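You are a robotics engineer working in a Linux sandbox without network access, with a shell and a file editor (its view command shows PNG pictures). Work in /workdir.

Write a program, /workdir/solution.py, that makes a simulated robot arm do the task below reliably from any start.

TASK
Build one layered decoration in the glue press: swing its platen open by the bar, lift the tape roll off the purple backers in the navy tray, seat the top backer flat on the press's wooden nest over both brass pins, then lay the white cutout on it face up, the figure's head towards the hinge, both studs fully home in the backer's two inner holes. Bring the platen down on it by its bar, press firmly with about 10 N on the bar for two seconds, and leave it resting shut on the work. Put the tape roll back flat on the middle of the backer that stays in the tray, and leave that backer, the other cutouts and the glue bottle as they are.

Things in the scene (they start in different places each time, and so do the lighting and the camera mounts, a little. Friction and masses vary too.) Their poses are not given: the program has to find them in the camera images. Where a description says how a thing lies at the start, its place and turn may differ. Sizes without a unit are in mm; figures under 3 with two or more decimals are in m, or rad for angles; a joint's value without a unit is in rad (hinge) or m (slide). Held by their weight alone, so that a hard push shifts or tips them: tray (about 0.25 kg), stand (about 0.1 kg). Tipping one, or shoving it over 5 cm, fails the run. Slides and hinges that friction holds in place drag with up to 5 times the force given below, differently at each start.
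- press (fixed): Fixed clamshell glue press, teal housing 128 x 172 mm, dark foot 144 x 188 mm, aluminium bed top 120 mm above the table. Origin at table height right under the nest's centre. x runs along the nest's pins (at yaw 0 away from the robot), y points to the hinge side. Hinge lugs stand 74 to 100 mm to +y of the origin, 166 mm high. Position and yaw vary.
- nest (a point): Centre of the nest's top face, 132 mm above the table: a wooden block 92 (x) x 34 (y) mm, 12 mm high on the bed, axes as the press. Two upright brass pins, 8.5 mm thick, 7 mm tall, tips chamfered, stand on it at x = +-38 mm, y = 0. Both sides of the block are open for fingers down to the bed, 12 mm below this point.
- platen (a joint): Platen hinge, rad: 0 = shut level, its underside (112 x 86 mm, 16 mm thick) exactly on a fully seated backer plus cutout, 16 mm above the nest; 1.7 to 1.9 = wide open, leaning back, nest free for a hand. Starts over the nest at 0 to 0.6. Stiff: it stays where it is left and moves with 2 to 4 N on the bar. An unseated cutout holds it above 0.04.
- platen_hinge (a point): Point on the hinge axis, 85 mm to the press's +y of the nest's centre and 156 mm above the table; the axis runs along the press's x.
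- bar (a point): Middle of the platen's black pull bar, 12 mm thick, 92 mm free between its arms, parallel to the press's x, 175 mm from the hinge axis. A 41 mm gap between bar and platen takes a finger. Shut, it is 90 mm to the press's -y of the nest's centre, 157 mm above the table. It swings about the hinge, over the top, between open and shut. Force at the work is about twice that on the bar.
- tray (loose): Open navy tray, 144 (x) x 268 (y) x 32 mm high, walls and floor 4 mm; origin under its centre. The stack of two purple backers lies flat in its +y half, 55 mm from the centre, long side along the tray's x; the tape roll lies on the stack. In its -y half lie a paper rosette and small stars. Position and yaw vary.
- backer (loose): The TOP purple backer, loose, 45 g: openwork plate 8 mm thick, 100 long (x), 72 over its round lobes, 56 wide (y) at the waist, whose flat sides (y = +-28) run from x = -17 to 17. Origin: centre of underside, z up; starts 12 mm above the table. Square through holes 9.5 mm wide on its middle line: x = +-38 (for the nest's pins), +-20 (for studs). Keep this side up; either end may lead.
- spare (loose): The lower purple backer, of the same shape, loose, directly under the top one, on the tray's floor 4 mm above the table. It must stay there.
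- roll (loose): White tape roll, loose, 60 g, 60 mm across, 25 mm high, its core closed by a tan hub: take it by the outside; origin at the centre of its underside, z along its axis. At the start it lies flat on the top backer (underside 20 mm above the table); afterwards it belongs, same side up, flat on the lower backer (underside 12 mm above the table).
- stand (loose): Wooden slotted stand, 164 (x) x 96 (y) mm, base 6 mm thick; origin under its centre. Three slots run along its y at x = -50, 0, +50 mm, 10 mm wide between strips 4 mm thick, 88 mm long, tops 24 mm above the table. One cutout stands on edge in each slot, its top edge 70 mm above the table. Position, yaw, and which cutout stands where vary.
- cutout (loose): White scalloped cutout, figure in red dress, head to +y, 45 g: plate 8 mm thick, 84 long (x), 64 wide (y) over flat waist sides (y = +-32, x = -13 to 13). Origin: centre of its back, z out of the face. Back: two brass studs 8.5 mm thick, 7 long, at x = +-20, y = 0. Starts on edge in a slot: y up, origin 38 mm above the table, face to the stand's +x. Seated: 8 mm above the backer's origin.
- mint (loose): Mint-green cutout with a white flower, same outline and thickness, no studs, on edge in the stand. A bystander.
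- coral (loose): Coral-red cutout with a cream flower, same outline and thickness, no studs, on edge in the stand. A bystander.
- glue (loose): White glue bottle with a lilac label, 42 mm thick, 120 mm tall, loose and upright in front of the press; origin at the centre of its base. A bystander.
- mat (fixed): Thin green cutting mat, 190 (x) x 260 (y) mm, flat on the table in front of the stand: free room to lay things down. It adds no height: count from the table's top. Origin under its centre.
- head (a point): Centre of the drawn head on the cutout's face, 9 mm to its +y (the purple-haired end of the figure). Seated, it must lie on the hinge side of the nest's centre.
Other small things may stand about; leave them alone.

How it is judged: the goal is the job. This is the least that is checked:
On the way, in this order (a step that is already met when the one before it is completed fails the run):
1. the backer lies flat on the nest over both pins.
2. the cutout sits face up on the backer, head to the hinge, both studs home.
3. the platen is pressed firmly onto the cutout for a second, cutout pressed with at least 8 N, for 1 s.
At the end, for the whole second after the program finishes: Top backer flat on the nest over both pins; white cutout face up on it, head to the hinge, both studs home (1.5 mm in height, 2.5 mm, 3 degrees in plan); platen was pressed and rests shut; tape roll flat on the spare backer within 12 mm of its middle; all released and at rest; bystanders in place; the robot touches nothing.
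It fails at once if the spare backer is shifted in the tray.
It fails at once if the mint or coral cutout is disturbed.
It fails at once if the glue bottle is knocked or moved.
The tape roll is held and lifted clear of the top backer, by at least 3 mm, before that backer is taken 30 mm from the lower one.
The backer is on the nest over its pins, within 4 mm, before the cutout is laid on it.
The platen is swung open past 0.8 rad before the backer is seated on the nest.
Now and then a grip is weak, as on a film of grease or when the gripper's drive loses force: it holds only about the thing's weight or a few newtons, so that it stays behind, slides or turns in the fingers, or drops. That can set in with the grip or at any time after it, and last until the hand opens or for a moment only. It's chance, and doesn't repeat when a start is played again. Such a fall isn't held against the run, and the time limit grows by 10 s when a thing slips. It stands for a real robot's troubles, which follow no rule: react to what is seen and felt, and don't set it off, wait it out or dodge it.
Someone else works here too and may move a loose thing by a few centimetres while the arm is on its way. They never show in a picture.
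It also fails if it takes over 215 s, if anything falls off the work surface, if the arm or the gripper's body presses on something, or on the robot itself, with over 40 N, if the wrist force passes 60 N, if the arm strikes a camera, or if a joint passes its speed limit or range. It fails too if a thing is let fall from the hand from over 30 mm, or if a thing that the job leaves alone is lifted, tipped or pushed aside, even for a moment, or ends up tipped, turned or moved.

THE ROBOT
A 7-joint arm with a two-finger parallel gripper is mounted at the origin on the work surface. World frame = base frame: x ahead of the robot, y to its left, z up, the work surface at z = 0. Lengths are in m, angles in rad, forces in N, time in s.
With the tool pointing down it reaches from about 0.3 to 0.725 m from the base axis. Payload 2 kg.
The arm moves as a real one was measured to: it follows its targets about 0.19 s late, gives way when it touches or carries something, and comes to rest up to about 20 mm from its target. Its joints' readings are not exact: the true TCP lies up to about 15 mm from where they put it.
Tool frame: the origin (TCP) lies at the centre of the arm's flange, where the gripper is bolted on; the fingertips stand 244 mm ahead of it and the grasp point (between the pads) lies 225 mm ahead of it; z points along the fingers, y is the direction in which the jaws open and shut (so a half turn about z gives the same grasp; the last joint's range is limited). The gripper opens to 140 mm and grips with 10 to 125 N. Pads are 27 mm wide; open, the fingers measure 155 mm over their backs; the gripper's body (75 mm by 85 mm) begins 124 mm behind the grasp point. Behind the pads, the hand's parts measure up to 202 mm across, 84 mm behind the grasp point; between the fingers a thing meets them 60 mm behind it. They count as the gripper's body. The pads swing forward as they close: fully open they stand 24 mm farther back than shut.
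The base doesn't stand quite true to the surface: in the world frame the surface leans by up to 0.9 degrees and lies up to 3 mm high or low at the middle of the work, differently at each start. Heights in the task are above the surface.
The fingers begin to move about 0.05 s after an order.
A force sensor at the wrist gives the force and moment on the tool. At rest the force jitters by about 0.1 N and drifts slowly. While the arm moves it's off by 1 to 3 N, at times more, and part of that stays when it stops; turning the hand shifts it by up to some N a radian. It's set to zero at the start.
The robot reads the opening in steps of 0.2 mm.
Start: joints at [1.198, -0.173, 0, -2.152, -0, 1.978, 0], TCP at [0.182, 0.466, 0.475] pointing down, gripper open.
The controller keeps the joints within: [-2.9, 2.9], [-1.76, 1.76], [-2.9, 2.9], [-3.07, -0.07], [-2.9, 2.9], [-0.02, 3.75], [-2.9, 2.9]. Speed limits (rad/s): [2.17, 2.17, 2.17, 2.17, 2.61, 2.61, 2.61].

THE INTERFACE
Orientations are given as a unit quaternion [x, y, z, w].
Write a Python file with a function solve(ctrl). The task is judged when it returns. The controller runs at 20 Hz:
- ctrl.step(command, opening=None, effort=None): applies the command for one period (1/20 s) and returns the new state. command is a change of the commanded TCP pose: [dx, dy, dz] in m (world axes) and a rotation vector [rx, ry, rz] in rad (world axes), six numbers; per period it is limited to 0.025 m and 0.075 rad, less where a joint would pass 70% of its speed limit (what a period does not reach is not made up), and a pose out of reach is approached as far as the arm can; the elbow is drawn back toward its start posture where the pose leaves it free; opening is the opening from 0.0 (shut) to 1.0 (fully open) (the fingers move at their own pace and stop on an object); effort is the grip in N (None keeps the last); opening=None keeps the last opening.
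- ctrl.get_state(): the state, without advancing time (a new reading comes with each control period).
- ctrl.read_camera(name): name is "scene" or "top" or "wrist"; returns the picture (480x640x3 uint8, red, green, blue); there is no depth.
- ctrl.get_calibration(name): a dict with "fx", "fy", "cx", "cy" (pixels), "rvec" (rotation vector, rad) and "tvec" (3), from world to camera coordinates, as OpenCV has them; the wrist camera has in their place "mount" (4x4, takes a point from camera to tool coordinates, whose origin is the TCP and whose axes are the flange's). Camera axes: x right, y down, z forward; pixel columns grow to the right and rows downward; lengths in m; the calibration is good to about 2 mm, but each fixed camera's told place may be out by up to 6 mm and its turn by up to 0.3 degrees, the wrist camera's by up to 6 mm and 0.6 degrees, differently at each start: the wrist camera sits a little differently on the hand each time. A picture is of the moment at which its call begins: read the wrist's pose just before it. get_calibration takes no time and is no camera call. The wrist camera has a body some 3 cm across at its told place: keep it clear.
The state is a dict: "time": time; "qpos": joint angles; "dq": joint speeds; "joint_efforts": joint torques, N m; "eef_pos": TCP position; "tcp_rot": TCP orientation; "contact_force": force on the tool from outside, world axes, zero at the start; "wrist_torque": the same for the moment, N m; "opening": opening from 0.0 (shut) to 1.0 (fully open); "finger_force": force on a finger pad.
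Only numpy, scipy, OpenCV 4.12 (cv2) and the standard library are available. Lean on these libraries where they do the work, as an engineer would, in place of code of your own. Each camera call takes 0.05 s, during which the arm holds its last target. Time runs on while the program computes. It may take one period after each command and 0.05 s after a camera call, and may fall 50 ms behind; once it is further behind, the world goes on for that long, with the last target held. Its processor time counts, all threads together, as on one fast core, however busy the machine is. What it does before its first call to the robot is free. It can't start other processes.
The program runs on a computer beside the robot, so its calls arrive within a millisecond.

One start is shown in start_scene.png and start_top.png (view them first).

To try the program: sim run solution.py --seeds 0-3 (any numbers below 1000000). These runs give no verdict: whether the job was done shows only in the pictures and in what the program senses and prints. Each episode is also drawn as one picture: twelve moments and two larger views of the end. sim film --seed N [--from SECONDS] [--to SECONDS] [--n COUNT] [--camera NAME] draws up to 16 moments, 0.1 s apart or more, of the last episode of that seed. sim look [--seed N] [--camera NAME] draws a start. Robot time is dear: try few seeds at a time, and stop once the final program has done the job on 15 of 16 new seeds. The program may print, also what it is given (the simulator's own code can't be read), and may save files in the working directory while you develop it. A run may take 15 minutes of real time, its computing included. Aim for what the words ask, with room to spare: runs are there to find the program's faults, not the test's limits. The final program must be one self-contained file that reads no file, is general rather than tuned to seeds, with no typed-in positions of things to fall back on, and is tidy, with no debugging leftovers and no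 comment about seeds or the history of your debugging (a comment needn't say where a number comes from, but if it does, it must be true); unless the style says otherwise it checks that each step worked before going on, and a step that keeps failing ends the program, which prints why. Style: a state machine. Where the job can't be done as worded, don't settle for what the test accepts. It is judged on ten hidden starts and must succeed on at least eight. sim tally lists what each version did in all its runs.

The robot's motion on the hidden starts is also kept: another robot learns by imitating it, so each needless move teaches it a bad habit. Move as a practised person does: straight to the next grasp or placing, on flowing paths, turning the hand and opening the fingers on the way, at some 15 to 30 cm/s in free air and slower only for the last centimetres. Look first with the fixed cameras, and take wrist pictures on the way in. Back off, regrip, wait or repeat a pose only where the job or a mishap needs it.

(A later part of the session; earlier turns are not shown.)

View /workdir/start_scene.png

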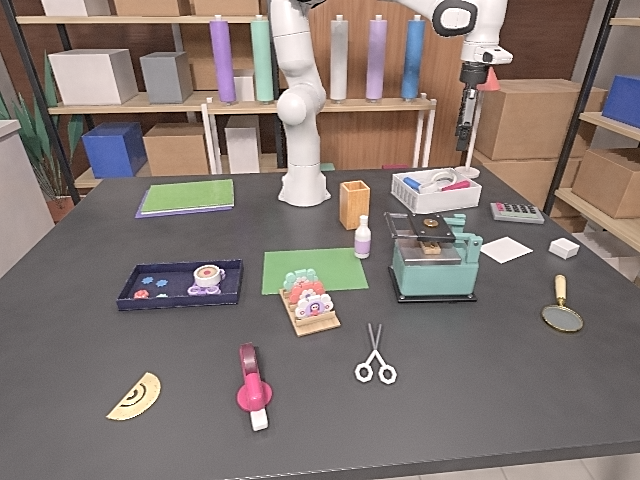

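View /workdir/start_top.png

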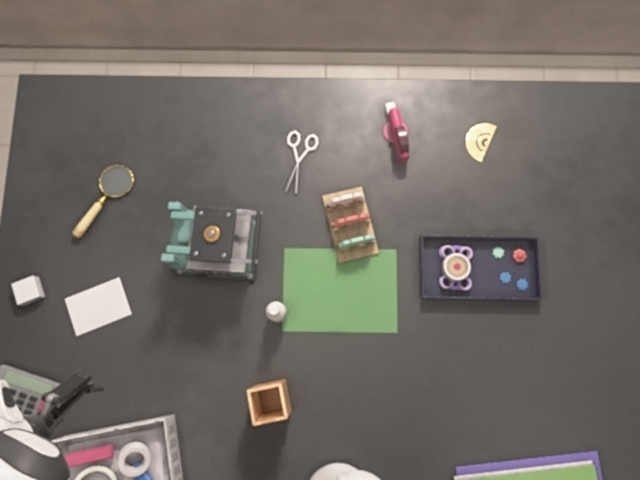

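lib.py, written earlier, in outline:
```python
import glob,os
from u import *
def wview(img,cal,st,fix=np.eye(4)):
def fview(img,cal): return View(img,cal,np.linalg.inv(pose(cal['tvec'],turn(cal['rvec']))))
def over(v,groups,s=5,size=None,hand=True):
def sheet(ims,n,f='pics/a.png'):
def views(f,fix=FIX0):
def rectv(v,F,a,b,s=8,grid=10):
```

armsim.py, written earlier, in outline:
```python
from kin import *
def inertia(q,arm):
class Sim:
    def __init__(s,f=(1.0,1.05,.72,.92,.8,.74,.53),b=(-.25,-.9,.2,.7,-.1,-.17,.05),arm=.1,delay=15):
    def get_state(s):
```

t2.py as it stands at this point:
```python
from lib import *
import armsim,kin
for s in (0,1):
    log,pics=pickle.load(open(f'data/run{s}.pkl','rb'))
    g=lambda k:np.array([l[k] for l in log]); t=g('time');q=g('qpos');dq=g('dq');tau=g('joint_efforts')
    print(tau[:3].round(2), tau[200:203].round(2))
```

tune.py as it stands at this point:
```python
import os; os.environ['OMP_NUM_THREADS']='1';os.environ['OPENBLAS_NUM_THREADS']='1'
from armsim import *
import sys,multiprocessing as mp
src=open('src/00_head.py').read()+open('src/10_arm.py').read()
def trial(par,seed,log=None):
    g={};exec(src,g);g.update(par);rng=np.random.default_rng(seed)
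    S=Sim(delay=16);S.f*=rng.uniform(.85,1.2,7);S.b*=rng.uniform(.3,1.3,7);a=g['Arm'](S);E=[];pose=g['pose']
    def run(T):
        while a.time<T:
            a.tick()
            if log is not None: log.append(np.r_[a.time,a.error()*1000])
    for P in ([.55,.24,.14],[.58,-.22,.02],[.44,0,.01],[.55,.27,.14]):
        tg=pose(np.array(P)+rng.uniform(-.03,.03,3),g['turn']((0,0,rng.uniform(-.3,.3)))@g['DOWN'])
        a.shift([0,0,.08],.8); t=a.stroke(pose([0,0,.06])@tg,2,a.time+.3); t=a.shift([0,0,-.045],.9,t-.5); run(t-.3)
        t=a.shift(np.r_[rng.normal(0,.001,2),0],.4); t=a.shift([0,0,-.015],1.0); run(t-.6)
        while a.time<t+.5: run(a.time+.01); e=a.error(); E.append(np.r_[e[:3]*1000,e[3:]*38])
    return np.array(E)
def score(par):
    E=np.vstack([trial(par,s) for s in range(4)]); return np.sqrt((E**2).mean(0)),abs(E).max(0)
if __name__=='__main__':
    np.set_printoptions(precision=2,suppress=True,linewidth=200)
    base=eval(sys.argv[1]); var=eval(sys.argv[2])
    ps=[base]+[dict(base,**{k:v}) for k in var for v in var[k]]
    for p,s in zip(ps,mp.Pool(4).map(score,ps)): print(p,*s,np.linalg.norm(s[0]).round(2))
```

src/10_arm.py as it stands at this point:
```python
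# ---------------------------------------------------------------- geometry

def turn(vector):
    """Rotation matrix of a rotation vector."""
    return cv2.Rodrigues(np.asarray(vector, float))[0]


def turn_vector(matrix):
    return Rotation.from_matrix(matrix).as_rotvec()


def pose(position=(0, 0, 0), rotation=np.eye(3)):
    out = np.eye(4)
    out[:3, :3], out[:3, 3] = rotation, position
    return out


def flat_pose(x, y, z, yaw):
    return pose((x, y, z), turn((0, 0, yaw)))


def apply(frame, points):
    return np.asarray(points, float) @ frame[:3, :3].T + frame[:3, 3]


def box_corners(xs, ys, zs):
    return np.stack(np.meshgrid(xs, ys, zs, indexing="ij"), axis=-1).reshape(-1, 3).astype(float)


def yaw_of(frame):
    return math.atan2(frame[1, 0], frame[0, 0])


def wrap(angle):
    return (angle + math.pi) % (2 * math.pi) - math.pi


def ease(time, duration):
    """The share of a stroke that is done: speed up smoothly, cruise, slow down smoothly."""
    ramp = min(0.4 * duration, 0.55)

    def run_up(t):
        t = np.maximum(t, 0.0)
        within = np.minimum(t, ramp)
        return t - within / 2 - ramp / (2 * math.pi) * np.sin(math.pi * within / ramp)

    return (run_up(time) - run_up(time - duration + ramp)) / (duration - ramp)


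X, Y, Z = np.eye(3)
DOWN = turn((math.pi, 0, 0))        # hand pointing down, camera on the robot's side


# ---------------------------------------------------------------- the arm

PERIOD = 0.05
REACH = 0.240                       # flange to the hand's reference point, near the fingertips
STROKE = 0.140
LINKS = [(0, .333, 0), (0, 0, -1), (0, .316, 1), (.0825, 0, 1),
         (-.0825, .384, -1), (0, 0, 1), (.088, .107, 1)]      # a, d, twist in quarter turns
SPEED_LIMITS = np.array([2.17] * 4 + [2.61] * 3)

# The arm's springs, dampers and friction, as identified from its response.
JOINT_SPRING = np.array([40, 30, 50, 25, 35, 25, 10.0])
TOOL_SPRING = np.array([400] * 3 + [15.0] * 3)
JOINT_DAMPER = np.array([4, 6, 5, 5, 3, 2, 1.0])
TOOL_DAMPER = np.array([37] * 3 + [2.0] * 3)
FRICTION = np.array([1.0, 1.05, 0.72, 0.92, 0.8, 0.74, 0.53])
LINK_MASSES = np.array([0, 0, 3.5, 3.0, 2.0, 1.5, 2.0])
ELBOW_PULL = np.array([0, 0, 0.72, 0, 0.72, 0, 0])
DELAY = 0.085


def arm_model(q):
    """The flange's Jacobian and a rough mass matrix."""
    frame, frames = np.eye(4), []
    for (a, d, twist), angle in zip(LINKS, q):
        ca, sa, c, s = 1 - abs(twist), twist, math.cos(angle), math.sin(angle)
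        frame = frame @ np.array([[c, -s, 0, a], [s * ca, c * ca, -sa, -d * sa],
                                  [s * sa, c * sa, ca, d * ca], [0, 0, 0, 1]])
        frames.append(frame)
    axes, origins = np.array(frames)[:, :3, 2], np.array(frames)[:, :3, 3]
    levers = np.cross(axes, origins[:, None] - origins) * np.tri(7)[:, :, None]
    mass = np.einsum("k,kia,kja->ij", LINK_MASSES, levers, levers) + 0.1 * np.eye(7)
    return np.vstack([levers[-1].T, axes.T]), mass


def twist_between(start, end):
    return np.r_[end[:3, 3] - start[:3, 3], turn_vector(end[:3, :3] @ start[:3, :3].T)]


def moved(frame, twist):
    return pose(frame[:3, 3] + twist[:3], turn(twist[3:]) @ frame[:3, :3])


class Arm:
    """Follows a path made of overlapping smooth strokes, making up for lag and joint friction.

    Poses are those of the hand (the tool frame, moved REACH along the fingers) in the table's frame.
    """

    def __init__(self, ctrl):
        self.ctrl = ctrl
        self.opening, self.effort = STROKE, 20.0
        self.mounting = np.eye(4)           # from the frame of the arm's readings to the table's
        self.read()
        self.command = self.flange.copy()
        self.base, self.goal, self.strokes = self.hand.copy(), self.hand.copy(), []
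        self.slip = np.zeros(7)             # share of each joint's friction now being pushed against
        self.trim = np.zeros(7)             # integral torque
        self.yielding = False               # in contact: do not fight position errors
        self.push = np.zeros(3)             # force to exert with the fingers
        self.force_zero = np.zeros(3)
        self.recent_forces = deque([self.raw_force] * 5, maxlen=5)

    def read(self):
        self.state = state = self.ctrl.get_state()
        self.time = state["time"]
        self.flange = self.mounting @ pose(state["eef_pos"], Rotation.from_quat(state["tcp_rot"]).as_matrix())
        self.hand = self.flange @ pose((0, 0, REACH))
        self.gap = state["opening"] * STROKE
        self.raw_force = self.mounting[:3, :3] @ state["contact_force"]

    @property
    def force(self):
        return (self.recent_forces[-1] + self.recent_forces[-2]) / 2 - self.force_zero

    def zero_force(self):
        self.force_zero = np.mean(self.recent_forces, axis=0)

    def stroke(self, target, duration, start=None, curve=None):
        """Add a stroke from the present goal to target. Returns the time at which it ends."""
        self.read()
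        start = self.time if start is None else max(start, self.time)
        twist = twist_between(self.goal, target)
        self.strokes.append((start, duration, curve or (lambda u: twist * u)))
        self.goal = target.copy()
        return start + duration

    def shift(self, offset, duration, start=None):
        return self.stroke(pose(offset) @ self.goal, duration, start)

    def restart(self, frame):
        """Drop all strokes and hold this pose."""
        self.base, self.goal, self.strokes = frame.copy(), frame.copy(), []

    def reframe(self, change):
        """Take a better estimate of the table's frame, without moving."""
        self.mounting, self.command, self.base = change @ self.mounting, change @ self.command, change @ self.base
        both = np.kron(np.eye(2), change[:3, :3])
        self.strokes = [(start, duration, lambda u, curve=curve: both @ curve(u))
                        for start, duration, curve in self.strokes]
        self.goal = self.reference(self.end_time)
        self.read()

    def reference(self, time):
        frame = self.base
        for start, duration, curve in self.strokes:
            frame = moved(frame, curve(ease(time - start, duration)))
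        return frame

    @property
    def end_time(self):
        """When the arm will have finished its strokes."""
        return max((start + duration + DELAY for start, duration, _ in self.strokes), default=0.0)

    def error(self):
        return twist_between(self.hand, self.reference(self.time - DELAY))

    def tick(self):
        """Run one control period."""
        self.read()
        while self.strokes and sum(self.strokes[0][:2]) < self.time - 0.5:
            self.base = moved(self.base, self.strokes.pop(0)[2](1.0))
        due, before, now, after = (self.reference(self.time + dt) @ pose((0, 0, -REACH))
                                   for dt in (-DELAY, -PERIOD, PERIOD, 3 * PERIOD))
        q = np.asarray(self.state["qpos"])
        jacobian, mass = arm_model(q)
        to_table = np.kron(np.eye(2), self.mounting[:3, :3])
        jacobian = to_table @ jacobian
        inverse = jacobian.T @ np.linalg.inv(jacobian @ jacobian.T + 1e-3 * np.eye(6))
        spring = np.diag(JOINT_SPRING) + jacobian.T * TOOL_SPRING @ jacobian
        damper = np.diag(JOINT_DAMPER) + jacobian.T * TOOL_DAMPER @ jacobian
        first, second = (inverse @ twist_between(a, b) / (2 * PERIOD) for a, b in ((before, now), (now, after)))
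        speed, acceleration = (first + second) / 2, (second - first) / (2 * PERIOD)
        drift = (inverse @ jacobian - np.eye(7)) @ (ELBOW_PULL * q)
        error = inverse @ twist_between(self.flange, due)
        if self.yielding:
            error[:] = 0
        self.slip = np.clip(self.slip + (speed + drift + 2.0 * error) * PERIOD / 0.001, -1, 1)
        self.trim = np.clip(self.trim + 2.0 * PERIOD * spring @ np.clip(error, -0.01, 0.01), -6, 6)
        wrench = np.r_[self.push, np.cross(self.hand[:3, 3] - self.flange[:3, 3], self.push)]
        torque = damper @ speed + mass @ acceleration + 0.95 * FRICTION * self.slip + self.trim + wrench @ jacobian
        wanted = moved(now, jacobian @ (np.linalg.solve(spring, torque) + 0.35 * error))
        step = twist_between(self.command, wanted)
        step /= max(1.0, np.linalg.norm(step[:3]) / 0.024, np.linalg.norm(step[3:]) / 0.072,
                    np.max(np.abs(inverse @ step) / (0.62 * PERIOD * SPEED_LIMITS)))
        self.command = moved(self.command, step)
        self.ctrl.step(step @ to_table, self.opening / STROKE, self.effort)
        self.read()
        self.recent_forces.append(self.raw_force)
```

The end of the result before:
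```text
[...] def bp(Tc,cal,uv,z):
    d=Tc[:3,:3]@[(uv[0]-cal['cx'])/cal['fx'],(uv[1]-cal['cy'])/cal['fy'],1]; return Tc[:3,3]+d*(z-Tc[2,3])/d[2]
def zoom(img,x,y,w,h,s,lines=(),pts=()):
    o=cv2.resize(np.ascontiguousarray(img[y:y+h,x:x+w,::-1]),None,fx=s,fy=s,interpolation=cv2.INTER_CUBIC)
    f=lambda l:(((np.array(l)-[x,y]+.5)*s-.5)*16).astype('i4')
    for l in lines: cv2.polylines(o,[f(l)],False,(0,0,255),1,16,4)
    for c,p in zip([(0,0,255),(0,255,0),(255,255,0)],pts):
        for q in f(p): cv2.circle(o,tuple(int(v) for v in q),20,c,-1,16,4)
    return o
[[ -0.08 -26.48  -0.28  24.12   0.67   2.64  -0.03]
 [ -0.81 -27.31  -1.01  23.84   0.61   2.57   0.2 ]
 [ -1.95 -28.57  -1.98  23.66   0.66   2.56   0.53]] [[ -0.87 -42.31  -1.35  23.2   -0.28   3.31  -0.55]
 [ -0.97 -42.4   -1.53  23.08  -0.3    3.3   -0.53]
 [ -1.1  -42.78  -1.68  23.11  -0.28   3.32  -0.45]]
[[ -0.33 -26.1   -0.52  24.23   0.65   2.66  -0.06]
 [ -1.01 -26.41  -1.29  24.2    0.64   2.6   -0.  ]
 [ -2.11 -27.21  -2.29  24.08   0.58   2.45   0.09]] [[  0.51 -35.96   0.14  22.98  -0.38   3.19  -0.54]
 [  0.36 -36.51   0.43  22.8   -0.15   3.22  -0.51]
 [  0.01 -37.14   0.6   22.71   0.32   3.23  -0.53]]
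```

```bash
cd /workdir && cat > t2.py <<'E'
from lib import *
import armsim,kin,sys
def greg(q):
    F=kin.frames(q);z=F[:,:3,2];o=F[:,:3,3];cols=[]
    for k in range(1,7):
        m=(np.arange(7)<=k)
        cols.append(np.cross(z,o[k]-o)[:,2]*m)
        for a in range(3): cols.append(np.cross(z,F[k,:3,a])[:,2]*m)
    return np.array(cols).T*9.81
for s in sys.argv[1:]:
    log,pics=pickle.load(open(f'data/run{s}.pkl','rb'))
    g=lambda k:np.array([l[k] for l in log]); t=g('time');q=g('qpos');dq=g('dq');tau=g('joint_efforts');F=g('contact_force');push=g('push');ff=g('finger_force')
    dd=np.gradient(dq,t,axis=0);A=[];b=[];J=[];V=[];T=[]
    for i in range(len(t)):
        if ff[i]>1 or np.abs(push[i]).sum()>0: continue
        G=greg(q[i]);Md=armsim.inertia(q[i],np.zeros(7))@dd[i]
        for j in range(7):
            if abs(dq[i,j])>.012:
                e=np.eye(7)[j];sg=np.sign(dq[i,j])
                A.append(np.r_[G[j],Md[j],e*dd[i,j],e*sg,e*dq[i,j],e,e*sg*abs(tau[i,j])*(j in(1,3))]);b.append(tau[i,j]);J.append(j);V.append(dq[i,j]);T.append(t[i])
    A=np.array(A);b=np.array(b);J=np.array(J);V=np.array(V)
    x=np.linalg.lstsq(A,b,rcond=1e-5)[0];r=b-A@x
    print('M',x[24]);
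    for n,v in zip('arm fric visc bias load'.split(),x[25:].reshape(-1,7)): print(n,v.round(3))
    print('res',np.array([r[J==j].std() for j in range(7)]).round(3))
    for j in range(7):
        print(j,[round(float(np.mean((r*np.sign(V)+x[32+j]+x[39+j]*abs(V)+x[53+j]*abs(b))[(J==j)&(abs(V)>a)&(abs(V)<c)])),2) for a,c in ((.012,.025),(.025,.05),(.05,.1),(.1,.2),(.2,.4),(.4,2))])
E
python3 t2.py 0 1 2>/dev/null
```

```text
M 0.9822303549807436
arm [0.08  0.181 0.076 0.11  0.04  0.026 0.03 ]
fric [1.011 0.899 0.736 0.439 0.804 0.725 0.542]
visc [-0.689  0.276 -0.278 -0.175 -0.072  0.053 -0.056]
bias [-0.493  0.558  0.06  -0.747 -0.114 -0.43  -0.02 ]
load [0.    0.005 0.    0.018 0.    0.    0.   ]
res [0.162 0.175 0.144 0.139 0.098 0.087 0.043]
0 [0.99, 0.98, 0.99, 0.95, 0.77, 0.69]
1 [1.07, 1.13, 1.11, 1.09, 1.06, 1.31]
2 [0.77, 0.77, 0.73, 0.65, 0.52, 0.68]
3 [0.83, 0.82, 0.81, 0.87, 0.86, 0.75]
4 [0.8, 0.8, 0.81, 0.79, 0.77, 0.76]
5 [0.61, 0.71, 0.75, 0.74, 0.75, 0.73]
6 [0.55, 0.54, 0.53, 0.52, 0.51, 0.51]
M 0.8954125783626752
arm [0.2   0.207 0.304 0.083 0.041 0.045 0.039]
fric [0.74  0.712 0.726 0.244 0.849 0.723 0.495]
visc [-0.463  0.12  -1.005 -0.124 -0.311 -0.009  0.182]
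bias [-0.485 -5.159  0.07   2.279 -0.8    0.155  0.003]
load [0.    0.015 0.    0.028 0.    0.    0.   ]
res [0.208 0.145 0.184 0.116 0.041 0.055 0.035]
0 [0.77, 0.76, 0.82, 0.51, 0.59, 0.65]
1 [1.23, 1.15, 1.22, 1.2, 1.2, 1.22]
2 [0.81, 0.7, 0.64, 0.5, 0.47, 0.49]
3 [0.88, 0.89, 0.91, 0.94, 0.89, 0.88]
4 [0.85, 0.85, 0.81, 0.81, 0.75, nan]
5 [0.7, 0.74, 0.72, 0.72, 0.72, nan]
6 [0.5, 0.51, 0.49, 0.52, 0.56, 0.57]
```

```bash
cd /workdir && cat > replay.py <<'E'
from lib import *
import armsim,sys
from scipy.interpolate import CubicSpline
def refs(s):
    log,_=pickle.load(open(f'data/run{s}.pkl','rb'))
    t=np.array([l['time'] for l in log]); 
    F=[np.linalg.inv(l['mounting'])@moved(l['mounting']@flange(l)@pose((0,0,REACH)),l['err']) for l in log]
    P=np.array([np.r_[f[:3,3],turn_vector(f[:3,:3]@DOWN.T)] for f in F])
    return log,t,CubicSpline(t-DELAY,P)
def replay(s,t0,t1,par={},fs=1,cache={}):
    g={};exec(open('src/00_head.py').read()+open('src/10_arm.py').read(),g);g.update(par)
    if s not in cache: cache[s]=refs(s)
    log,t,sp=cache[s];i=np.searchsorted(t,t0);l=log[i]
    S=armsim.Sim(delay=16);S.f=S.f*fs;S.q=np.array(l['qpos']);S.qc=S.q.copy();S.buf=[S.q.copy()]*16;T=armsim.fkj(S.q)[0];S.p=T[:3,3];S.r=T[:3,:3];S.t=t[i]
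    a=g['Arm'](S)
    def ref(x): p=sp(x); return pose(p[:3],turn(p[3:])@DOWN)
    a.reference=ref;E=[]
    a.trim=S.b.copy()
    while S.t<t1:
        k=np.searchsorted(t,S.t+.02)
        if t[k]-S.t>.075: S.step(np.zeros(6))
        a.tick();E.append(np.r_[S.t,a.error()*1000,S.q])
    return np.array(E),np.array([np.r_[l['time'],l['err']*1000,l['qpos']] for l in log if t0<l['time']<t1])
if __name__=='__main__':
    ser=[]
    for s,a,b in((0,18.97,22),(1,18.35,21.5),(0,7.2,12.3)):
        E,Rr=replay(s,a,b);Ri=np.array([np.interp(E[:,0],Rr[:,0],Rr[:,k]) for k in range(1,14)]).T
        ser.append((f'{s}',E[:,0],np.c_[Ri[:,:3],E[:,1:4]]));print((E[-1,7:]-Ri[-1,6:]).round(3))
    plot(ser,H=330)
E
python3 replay.py
```

View /workdir/pics/p.png

```text
[ 0.025  0.001 -0.026 -0.001  0.007  0.002 -0.007]
[ 0.02  -0.002 -0.024 -0.004  0.013  0.003 -0.009]
[-0.01  -0.     0.011 -0.    -0.006  0.001  0.004]
```

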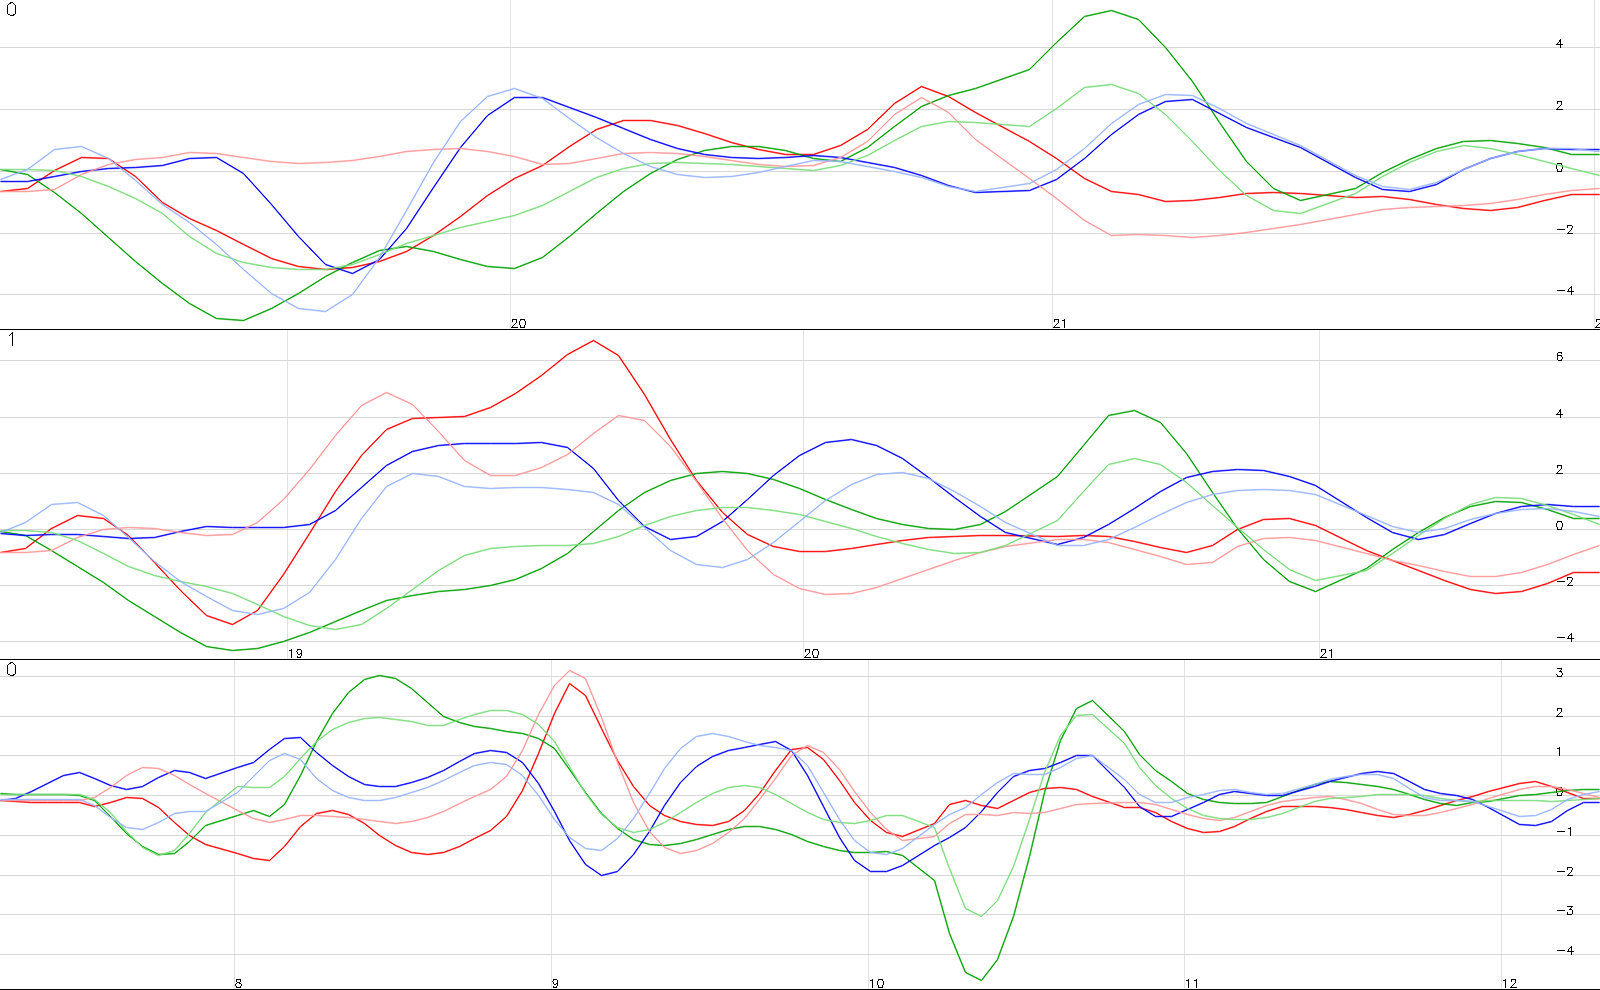

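```bash
cd /workdir && cp src/10_arm.py arm_old.txt && python3 - <<'E'
s=open('src/10_arm.py').read()
s=s.replace('def tick(self):','def tick(self, lead=0.0):')
s=s.replace('''(self.reference(self.time + dt) @ pose((0, 0, -REACH))
                                   for dt in (-DELAY, -PERIOD, PERIOD, 3 * PERIOD))''','''(self.reference(self.time + dt) @ pose((0, 0, -REACH))
                                   for dt in (-DELAY, P['ah']+lead-PERIOD, P['ah']+lead+PERIOD, P['ah']+lead+3 * PERIOD))''')
i=s.index('        if self.yielding:\n            error');j=s.index('        step = twist_between(self.command')
s=s[:i]+'''        if self.yielding:
            error[:] = 0
        lag = inverse @ twist_between(due, self.reference(self.time - DELAY + 0.01) @ pose((0, 0, -REACH))) / 0.01 - inverse @ jacobian @ self.state["dq"]
        self.slip = np.clip(self.slip + (speed + drift + P['se'] * error) * PERIOD / P['sw'], -1, 1)
        self.trim = np.clip(self.trim + P['ki'] * PERIOD * spring @ np.clip(error, -P['ic'], P['ic']) / (1 + np.sum(speed ** 2) / P['gate'] ** 2), -6, 6)
        wrench = np.r_[self.push, np.cross(self.hand[:3, 3] - self.flange[:3, 3], self.push)]
        torque = P['dm']*damper @ speed + P['mm']*mass @ acceleration + P['ff'] * FRICTION * self.slip + self.trim + wrench @ jacobian
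        wanted = moved(now, jacobian @ (np.linalg.solve(spring, torque) + P['kp'] * error + (P['kd']-.1) * lag))
'''+s[j:]
open('arm_par.txt','w').write(s)
E
cat > tune2.py <<'E'
from lib import *
import armsim,sys,multiprocessing as mp
from replay import refs
from scipy.interpolate import UnivariateSpline
BASE=dict(ah=1e-3,se=2.,sw=.001,ki=2.,ic=.01,gate=10.,dm=1.,mm=1.,ff=.95,kp=.35,kd=.1,lead=1e-3)
SEG=[(0,18.97,21.95,.45),(1,18.35,21.45,.45),(0,7.2,12.4,.5),(1,7.2,12,.5),(0,15.3,18.5,.5),(0,36.3,38.9,.5),(0,24.1,27.6,.5),(0,40,42.0,.3)]
C={s:refs(s) for s in (0,1)}
SRC=open('src/00_head.py').read()+open('arm_par.txt').read()
def replay(s,t0,t1,P,seed):
    g={};exec(SRC,g);g['P']=P;log,t,sp=C[s];i=np.searchsorted(t,t0);l=log[i];rng=np.random.default_rng(seed)
    S=armsim.Sim(delay=16);S.f=S.f*rng.uniform(.88,1.15,7);S.q=np.array(l['qpos']);S.qc=S.q.copy();S.buf=[S.q.copy()]*16;T=armsim.fkj(S.q)[0];S.p=T[:3,3];S.r=T[:3,:3];S.t=t[i]
    a=g['Arm'](S)
    def ref(x): p=sp(x); return pose(p[:3],turn(p[3:])@DOWN)
    a.reference=ref;E=[];a.trim=S.b+rng.normal(0,.25,7)*S.f
    while S.t<t1:
        k=np.searchsorted(t,S.t+.02);k2=np.searchsorted(t,S.t+.07)
        if t[k]-S.t>.075: S.step(np.zeros(6))
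        k2=np.searchsorted(t,S.t+.07)
        a.tick(P['lead'] if t[k2]-S.t>.125 else 0);E.append(np.r_[S.t,a.error()*1000])
    return np.array(E)
def score(P):
    end=[];al=[]
    for n,(s,a,b,w) in enumerate(SEG):
        E=replay(s,a,b,P,n);al.append(np.mean(E[:,1:4]**2)*3);e=E[E[:,0]>b-w];end.append(np.mean(e[:,1]**2+e[:,2]**2+.3*e[:,3]**2+(e[:,6]*.04)**2))
    return np.sqrt(np.mean(end))+.15*np.sqrt(np.mean(al)),np.sqrt(end),np.sqrt(np.mean(al))
if __name__=='__main__':
    import time;t0=time.time();print(score(BASE),time.time()-t0)
    keys=list(BASE);start=dict(BASE,gate=.3,lead=.025,ah=0.);sc=np.array([.008,.7,.0003,.7,.002,.1,.05,.15,.05,.15,.03,.005]);m=np.array([start[k] for k in keys]);rng=np.random.default_rng(0);pool=mp.Pool(4)
    lo=np.array([-1,0,.0002,.2,.001,.03,0,0,0,0,0,0])
    for it in range(14):
        Xs=np.maximum(m+sc*rng.normal(size=(24,len(m))),lo);r=pool.map(score,[dict(zip(keys,x)) for x in Xs]);o=np.argsort([a[0] for a in r])[:7]
        w=np.log(7.5)-np.log(np.arange(1,8));w/=w.sum();m=w@Xs[o];sc*=.95
        print(it,r[o[0]][0].round(3),r[o[0]][1].round(2),r[o[0]][2].round(2),dict(zip(keys,m.round(4).tolist())),flush=True)
E
time python3 tune2.py
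```

```text
(np.float64(1.736079937210425), array([1.3516, 2.0395, 0.2527, 0.3206, 1.3466, 0.5745, 1.4944, 1.1564]), np.float64(3.4543865761184827)) 3.2649548053741455
0 1.378 [1.01 1.1  0.34 0.35 1.28 0.41 0.96 1.05] 3.28 {'ah': -0.0021, 'se': 1.8617, 'sw': 0.0009, 'ki': 2.8205, 'ic': 0.0086, 'gate': 0.3321, 'dm': 1.0135, 'mm': 1.0653, 'ff': 0.9445, 'kp': 0.3769, 'kd': 0.1248, 'lead': 0.0278}
1 1.414 [1.56 0.75 0.25 0.29 1.3  0.32 0.99 1.2 ] 3.04 {'ah': -0.0002, 'se': 2.2457, 'sw': 0.001, 'ki': 3.0579, 'ic': 0.0091, 'gate': 0.3008, 'dm': 1.0031, 'mm': 1.0479, 'ff': 0.9709, 'kp': 0.3933, 'kd': 0.1551, 'lead': 0.0281}
2 1.281 [0.91 1.07 0.33 0.5  1.16 0.49 1.05 0.9 ] 2.85 {'ah': -0.0062, 'se': 1.6475, 'sw': 0.001, 'ki': 3.5437, 'ic': 0.0091, 'gate': 0.3289, 'dm': 0.9926, 'mm': 1.0736, 'ff': 0.9359, 'kp': 0.3468, 'kd': 0.1683, 'lead': 0.0299}
3 1.218 [0.77 1.01 0.31 0.48 1.   0.44 0.99 0.71] 3.06 {'ah': -0.0056, 'se': 1.996, 'sw': 0.0013, 'ki': 3.8749, 'ic': 0.009, 'gate': 0.3798, 'dm': 1.006, 'mm': 1.0981, 'ff': 0.943, 'kp': 0.375, 'kd': 0.1809, 'lead': 0.0287}
4 1.212 [1.06 1.03 0.24 0.28 0.7  0.52 0.96 0.97] 2.84 {'ah': -0.0041, 'se': 2.7489, 'sw': 0.0015, 'ki': 3.8451, 'ic': 0.0099, 'gate': 0.3192, 'dm': 0.9977, 'mm': 1.0795, 'ff': 0.9004, 'kp': 0.3619, 'kd': 0.1879, 'lead': 0.0314}
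5 1.2 [0.93 1.09 0.25 0.28 0.7  0.5  1.   0.98] 2.79 {'ah': -0.0062, 'se': 3.0608, 'sw': 0.0015, 'ki': 3.6073, 'ic': 0.0096, 'gate': 0.3285, 'dm': 1.0083, 'mm': 1.0817, 'ff': 0.9202, 'kp': 0.4204, 'kd': 0.1799, 'lead': 0.0275}
6 1.251 [0.71 1.18 0.24 0.31 0.86 0.47 1.25 0.94] 2.84 {'ah': -0.0101, 'se': 2.9013, 'sw': 0.0015, 'ki': 3.9408, 'ic': 0.0106, 'gate': 0.2976, 'dm': 1.0129, 'mm': 1.0875, 'ff': 0.9388, 'kp': 0.4028, 'kd': 0.1817, 'lead': 0.0273}
7 1.251 [1.11 0.77 0.16 0.33 0.91 0.58 0.99 1.2 ] 2.78 {'ah': -0.0116, 'se': 2.826, 'sw': 0.0015, 'ki': 4.0857, 'ic': 0.0103, 'gate': 0.2776, 'dm': 1.0319, 'mm': 1.1083, 'ff': 0.9436, 'kp': 0.4719, 'kd': 0.1812, 'lead': 0.026}
8 1.161 [0.76 1.06 0.28 0.42 0.56 0.5  0.93 0.91] 2.91 {'ah': -0.0117, 'se': 2.5413, 'sw': 0.0015, 'ki': 3.7654, 'ic': 0.0101, 'gate': 0.3138, 'dm': 1.0354, 'mm': 1.0865, 'ff': 0.9246, 'kp': 0.4293, 'kd': 0.1756, 'lead': 0.0241}
9 1.181 [0.95 0.98 0.2  0.27 0.85 0.42 0.83 1.01] 2.84 {'ah': -0.0134, 'se': 2.5097, 'sw': 0.0016, 'ki': 4.0297, 'ic': 0.01, 'gate': 0.3167, 'dm': 1.0385, 'mm': 1.1227, 'ff': 0.9186, 'kp': 0.4134, 'kd': 0.1716, 'lead': 0.0228}
10 1.163 [0.47 1.17 0.25 0.29 0.75 0.44 1.04 0.83] 2.89 {'ah': -0.0138, 'se': 2.5493, 'sw': 0.0017, 'ki': 4.3702, 'ic': 0.0102, 'gate': 0.3678, 'dm': 1.0607, 'mm': 1.1506, 'ff': 0.9091, 'kp': 0.4041, 'kd': 0.1777, 'lead': 0.0246}
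11 1.162 [0.72 1.08 0.25 0.38 0.81 0.4  0.93 0.84] 2.87 {'ah': -0.0126, 'se': 2.4645, 'sw': 0.0017, 'ki': 4.5161, 'ic': 0.0104, 'gate': 0.392, 'dm': 1.0658, 'mm': 1.1162, 'ff': 0.9149, 'kp': 0.4226, 'kd': 0.1761, 'lead': 0.029}
12 1.128 [0.79 0.97 0.18 0.28 0.8  0.41 0.94 0.81] 2.79 {'ah': -0.0157, 'se': 2.5206, 'sw': 0.0016, 'ki': 4.5292, 'ic': 0.0104, 'gate': 0.3675, 'dm': 1.078, 'mm': 1.1299, 'ff': 0.8976, 'kp': 0.4419, 'kd': 0.1779, 'lead': 0.0301}
13 1.141 [0.68 1.09 0.29 0.31 0.63 0.47 0.93 0.84] 2.88 {'ah': -0.0126, 'se': 2.7191, 'sw': 0.0016, 'ki': 4.3036, 'ic': 0.01, 'gate': 0.3947, 'dm': 1.0685, 'mm': 1.1319, 'ff': 0.91, 'kp': 0.4325, 'kd': 0.187, 'lead': 0.0304}

real	8m56.574s
user	33m45.962s
sys	0m0.513s
```

```bash
cd /workdir && cat > t3.py <<'E'
from lib import *
V=runviews(0);print(list(V))
v=V[40.01] if 40.01 in V else V[min(V,key=lambda t:abs(t-40.0))]
press=flat_pose(.5448,.2221,.1294,-.240)
v.hide([apply(press,spots((-51,51),(-37,37),(0,16)))])
press,s=fit_pose(v,open_press_edges,press,KNOWN);print(s,press[:3,3])
v=runviews(0)[min(V,key=lambda t:abs(t-40.0))]
F=press@pose(.008*Z)
for nm,e in (('rim',CUTOUT_RIM),('fig',CUTOUT_FIGURE)):
    f,s=fit_pose(v,lambda fr,_:[e.placed(fr)],F,[.003,.003,.01,1e-3,1e-3,.04]);note(nm,s,np.linalg.inv(F)@f)
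f,s=fit_pose(v,lambda fr,_:[BACKER_TOP._replace(seen=np.abs(BACKER_TOP.points[:,0])>.04).skyline(fr,v)],press,[.003,.003,.01,1e-3,1e-3,.04]);note('backer',s,np.linalg.inv(press)@f)
sheet([over(v,cutout_edges(F,v),6,size=(280,240),hand=False)],1)
E
python3 t3.py
```

View /workdir/pics/a.png

```text
[0.0, 1.91, 2.76, 3.36, 7.91, 10.11, 10.71, 11.31, 11.96, 15.66, 16.41, 16.86, 17.46, 18.06, 20.86, 21.46, 22.91, 24.46, 25.61, 26.26, 26.96, 33.26, 33.71, 34.51, 35.06, 35.66, 37.66, 38.21, 40.01, 49.01, 50.06, 50.71, 51.36, 53.31, 56.21, 57.31, 57.56, 58.21, 58.86, 60.41, 63.31]
0.9863013698630136 [0.5448 0.2221 0.1295]
  0.00 rim 0.840 [-0.8 0.1 3.7 | -0.000 -0.000 0.005]
  0.00 fig 0.842 [0.3 -0.0 2.0 | 0.000 -0.000 -0.002]
  0.00 backer 0.506 [-0.2 0.1 1.0 | -0.000 -0.000 0.002]
```

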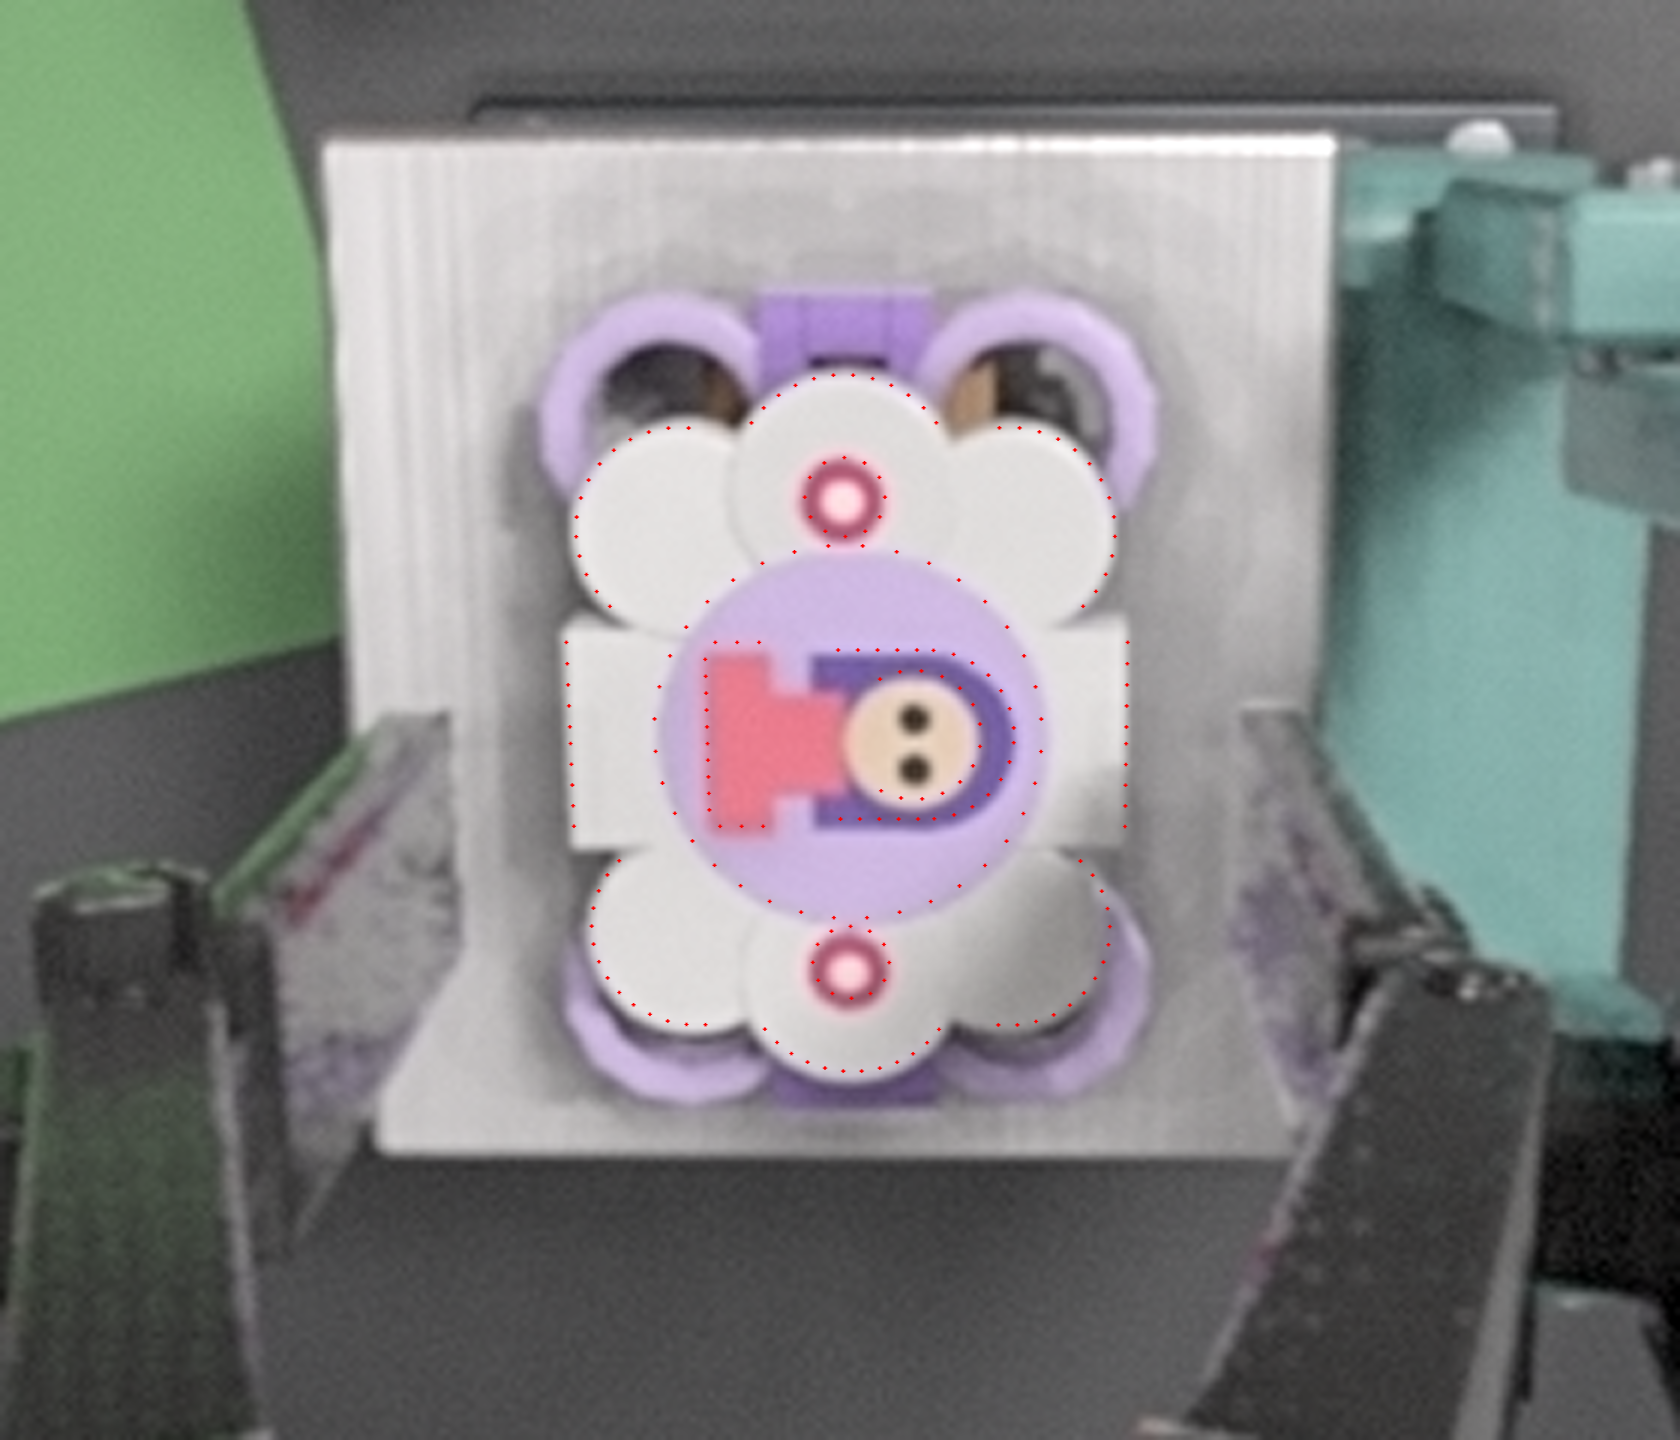

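```bash
cd /workdir && cat > t3.py <<'E'
from lib import *
V=runviews(0);v=V[40.01]
F=flat_pose(.5448,.2221,.1295+.0083,-.240)
def parts(p):
    rim=join(arc((p[0], 0, 8), p[1], 5, 55, 6), arc((p[2],p[3], 8), p[4], -5, 135, 14), line((1, p[5], 8), (11, p[5], 8), Y, 5), mirror=MIRROR_XY)
    fig=join(arc((0, 0, 8), p[6], -85, 85, 18), arc((p[7], 0, 8), p[8], 0, 330, 12), arc((0, p[9], 8), p[10], 5, 85, 7), line((p[10], -1, 8), (p[10], 8, 8), X, 5),
       arc((0, p[11], 8), p[12], -30, 80, 7), line((p[13], -15, 8), (p[13], -10, 8), X, 3), line((1, p[14], 8), (9, p[14], 8), -Y, 5), mirror=MIRROR_X)
    return rim,fig
p0=np.array([29,12.6,23.7,18.4,12,32,22.3,27.8,4.5,9,10.1,7.6,7.7,11,-16.2])
for mode in ('sky','sil'):
    def model(x,view):
        f=F@flat_pose(x[0],x[1],0,x[2]);rim,fig=parts(x[3:]*1000)
        return [rim.skyline(f,view) if mode=='sky' else rim.silhouette(f,view,.008),fig.placed(f)]
    r=fit_edges([v],model,np.r_[0,0,0,p0/1000],[.003,.003,.03]+[.001]*15,radii=(3,2,2,2));print(mode,r.support,(r.values*1000).round(2))
rim,fig=parts(r.values[3:]*1000)
for t,g in ((33.71,flat_pose(.4202,.0247,.0013,.61)),(34.51,flat_pose(.4215,.026,.003,.607)),(35.06,flat_pose(.4215,.026,.003,.607)),(35.66,flat_pose(.4215,.0265,.003,.607)),(37.66,None),(38.21,None),(40.01,F)):
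    v=V[t];g=v.hand@pose(rotation=DOWN)@pose((0,0,-.005)) if g is None else g
    for mode in ('sky','sil'):
        f,s=fit_pose(v,lambda f,view:[rim.skyline(f,view) if mode=='sky' else rim.silhouette(f,view,.008),fig.placed(f)],g,[.003,.003,.01,.01,.01,.04]);note(str(t)+mode,s,np.linalg.inv(v.hand@pose(rotation=DOWN))@f if 37<t<39 else f)
E
python3 t3.py
```

```text
sky 0.8695652173913043 [  0.75  -0.26  -0.79  29.12  12.94  23.92  18.73  11.84  32.15  22.15  28.11   4.54   8.92  10.37   7.5    7.82  10.88 -16.07]
sil 0.8878504672897196 [  0.71  -0.26  -0.58  29.1   12.96  24.02  18.58  11.99  32.15  22.12  28.11   4.54   8.92  10.36   7.52   7.79  10.92 -16.06]
  0.00 33.71sky 0.909 [420.7 24.9 0.0 | -0.005 -0.000 0.607]
  0.00 33.71sil 0.864 [420.8 25.7 -1.7 | -0.003 -0.002 0.605]
  0.00 34.51sky 0.907 [422.1 26.3 2.9 | 0.000 0.002 0.607]
  0.00 34.51sil 0.893 [422.2 26.4 2.5 | -0.000 0.001 0.607]
  0.00 35.06sky 0.891 [422.0 26.6 2.8 | 0.002 0.002 0.606]
  0.00 35.06sil 0.864 [422.2 26.7 2.3 | 0.001 0.001 0.607]
  0.00 35.66sky 0.902 [421.9 27.1 2.2 | 0.001 0.001 0.607]
  0.00 35.66sil 0.860 [422.0 27.2 2.0 | 0.001 0.000 0.608]
  0.00 37.66sky 0.884 [1.0 0.4 -6.8 | 0.000 0.005 -0.002]
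  0.00 37.66sil 0.870 [1.0 0.4 -6.7 | -0.000 0.005 -0.002]
  0.00 38.21sky 0.866 [1.3 0.3 -7.6 | 0.002 0.001 -0.002]
  0.00 38.21sil 0.849 [1.1 0.4 -7.0 | 0.002 0.002 -0.002]
  0.00 40.01sky 0.875 [545.4 221.7 137.8 | 0.000 0.001 -0.241]
  0.00 40.01sil 0.883 [545.4 221.7 138.0 | 0.001 0.001 -0.240]
```

```bash
cd /workdir && cat > t3.py <<'E'
from lib import *
ims=[]
for s,t,p,a in((0,7.91,flat_pose(.5414,.2194,.1308,-.25),1.808),(1,7.89,flat_pose(.5645,.3362,.1263,.222),1.796)):
    V=runviews(s);v=V[min(V,key=lambda x:abs(x-t))]
    ims.append(over(v,open_press_edges(p,v)+[bar_edges(platen_frame(p,a),v)],1.5,size=(640,480),hand=True))
sheet(ims,2)
E
python3 t3.py
```

View /workdir/pics/a.png

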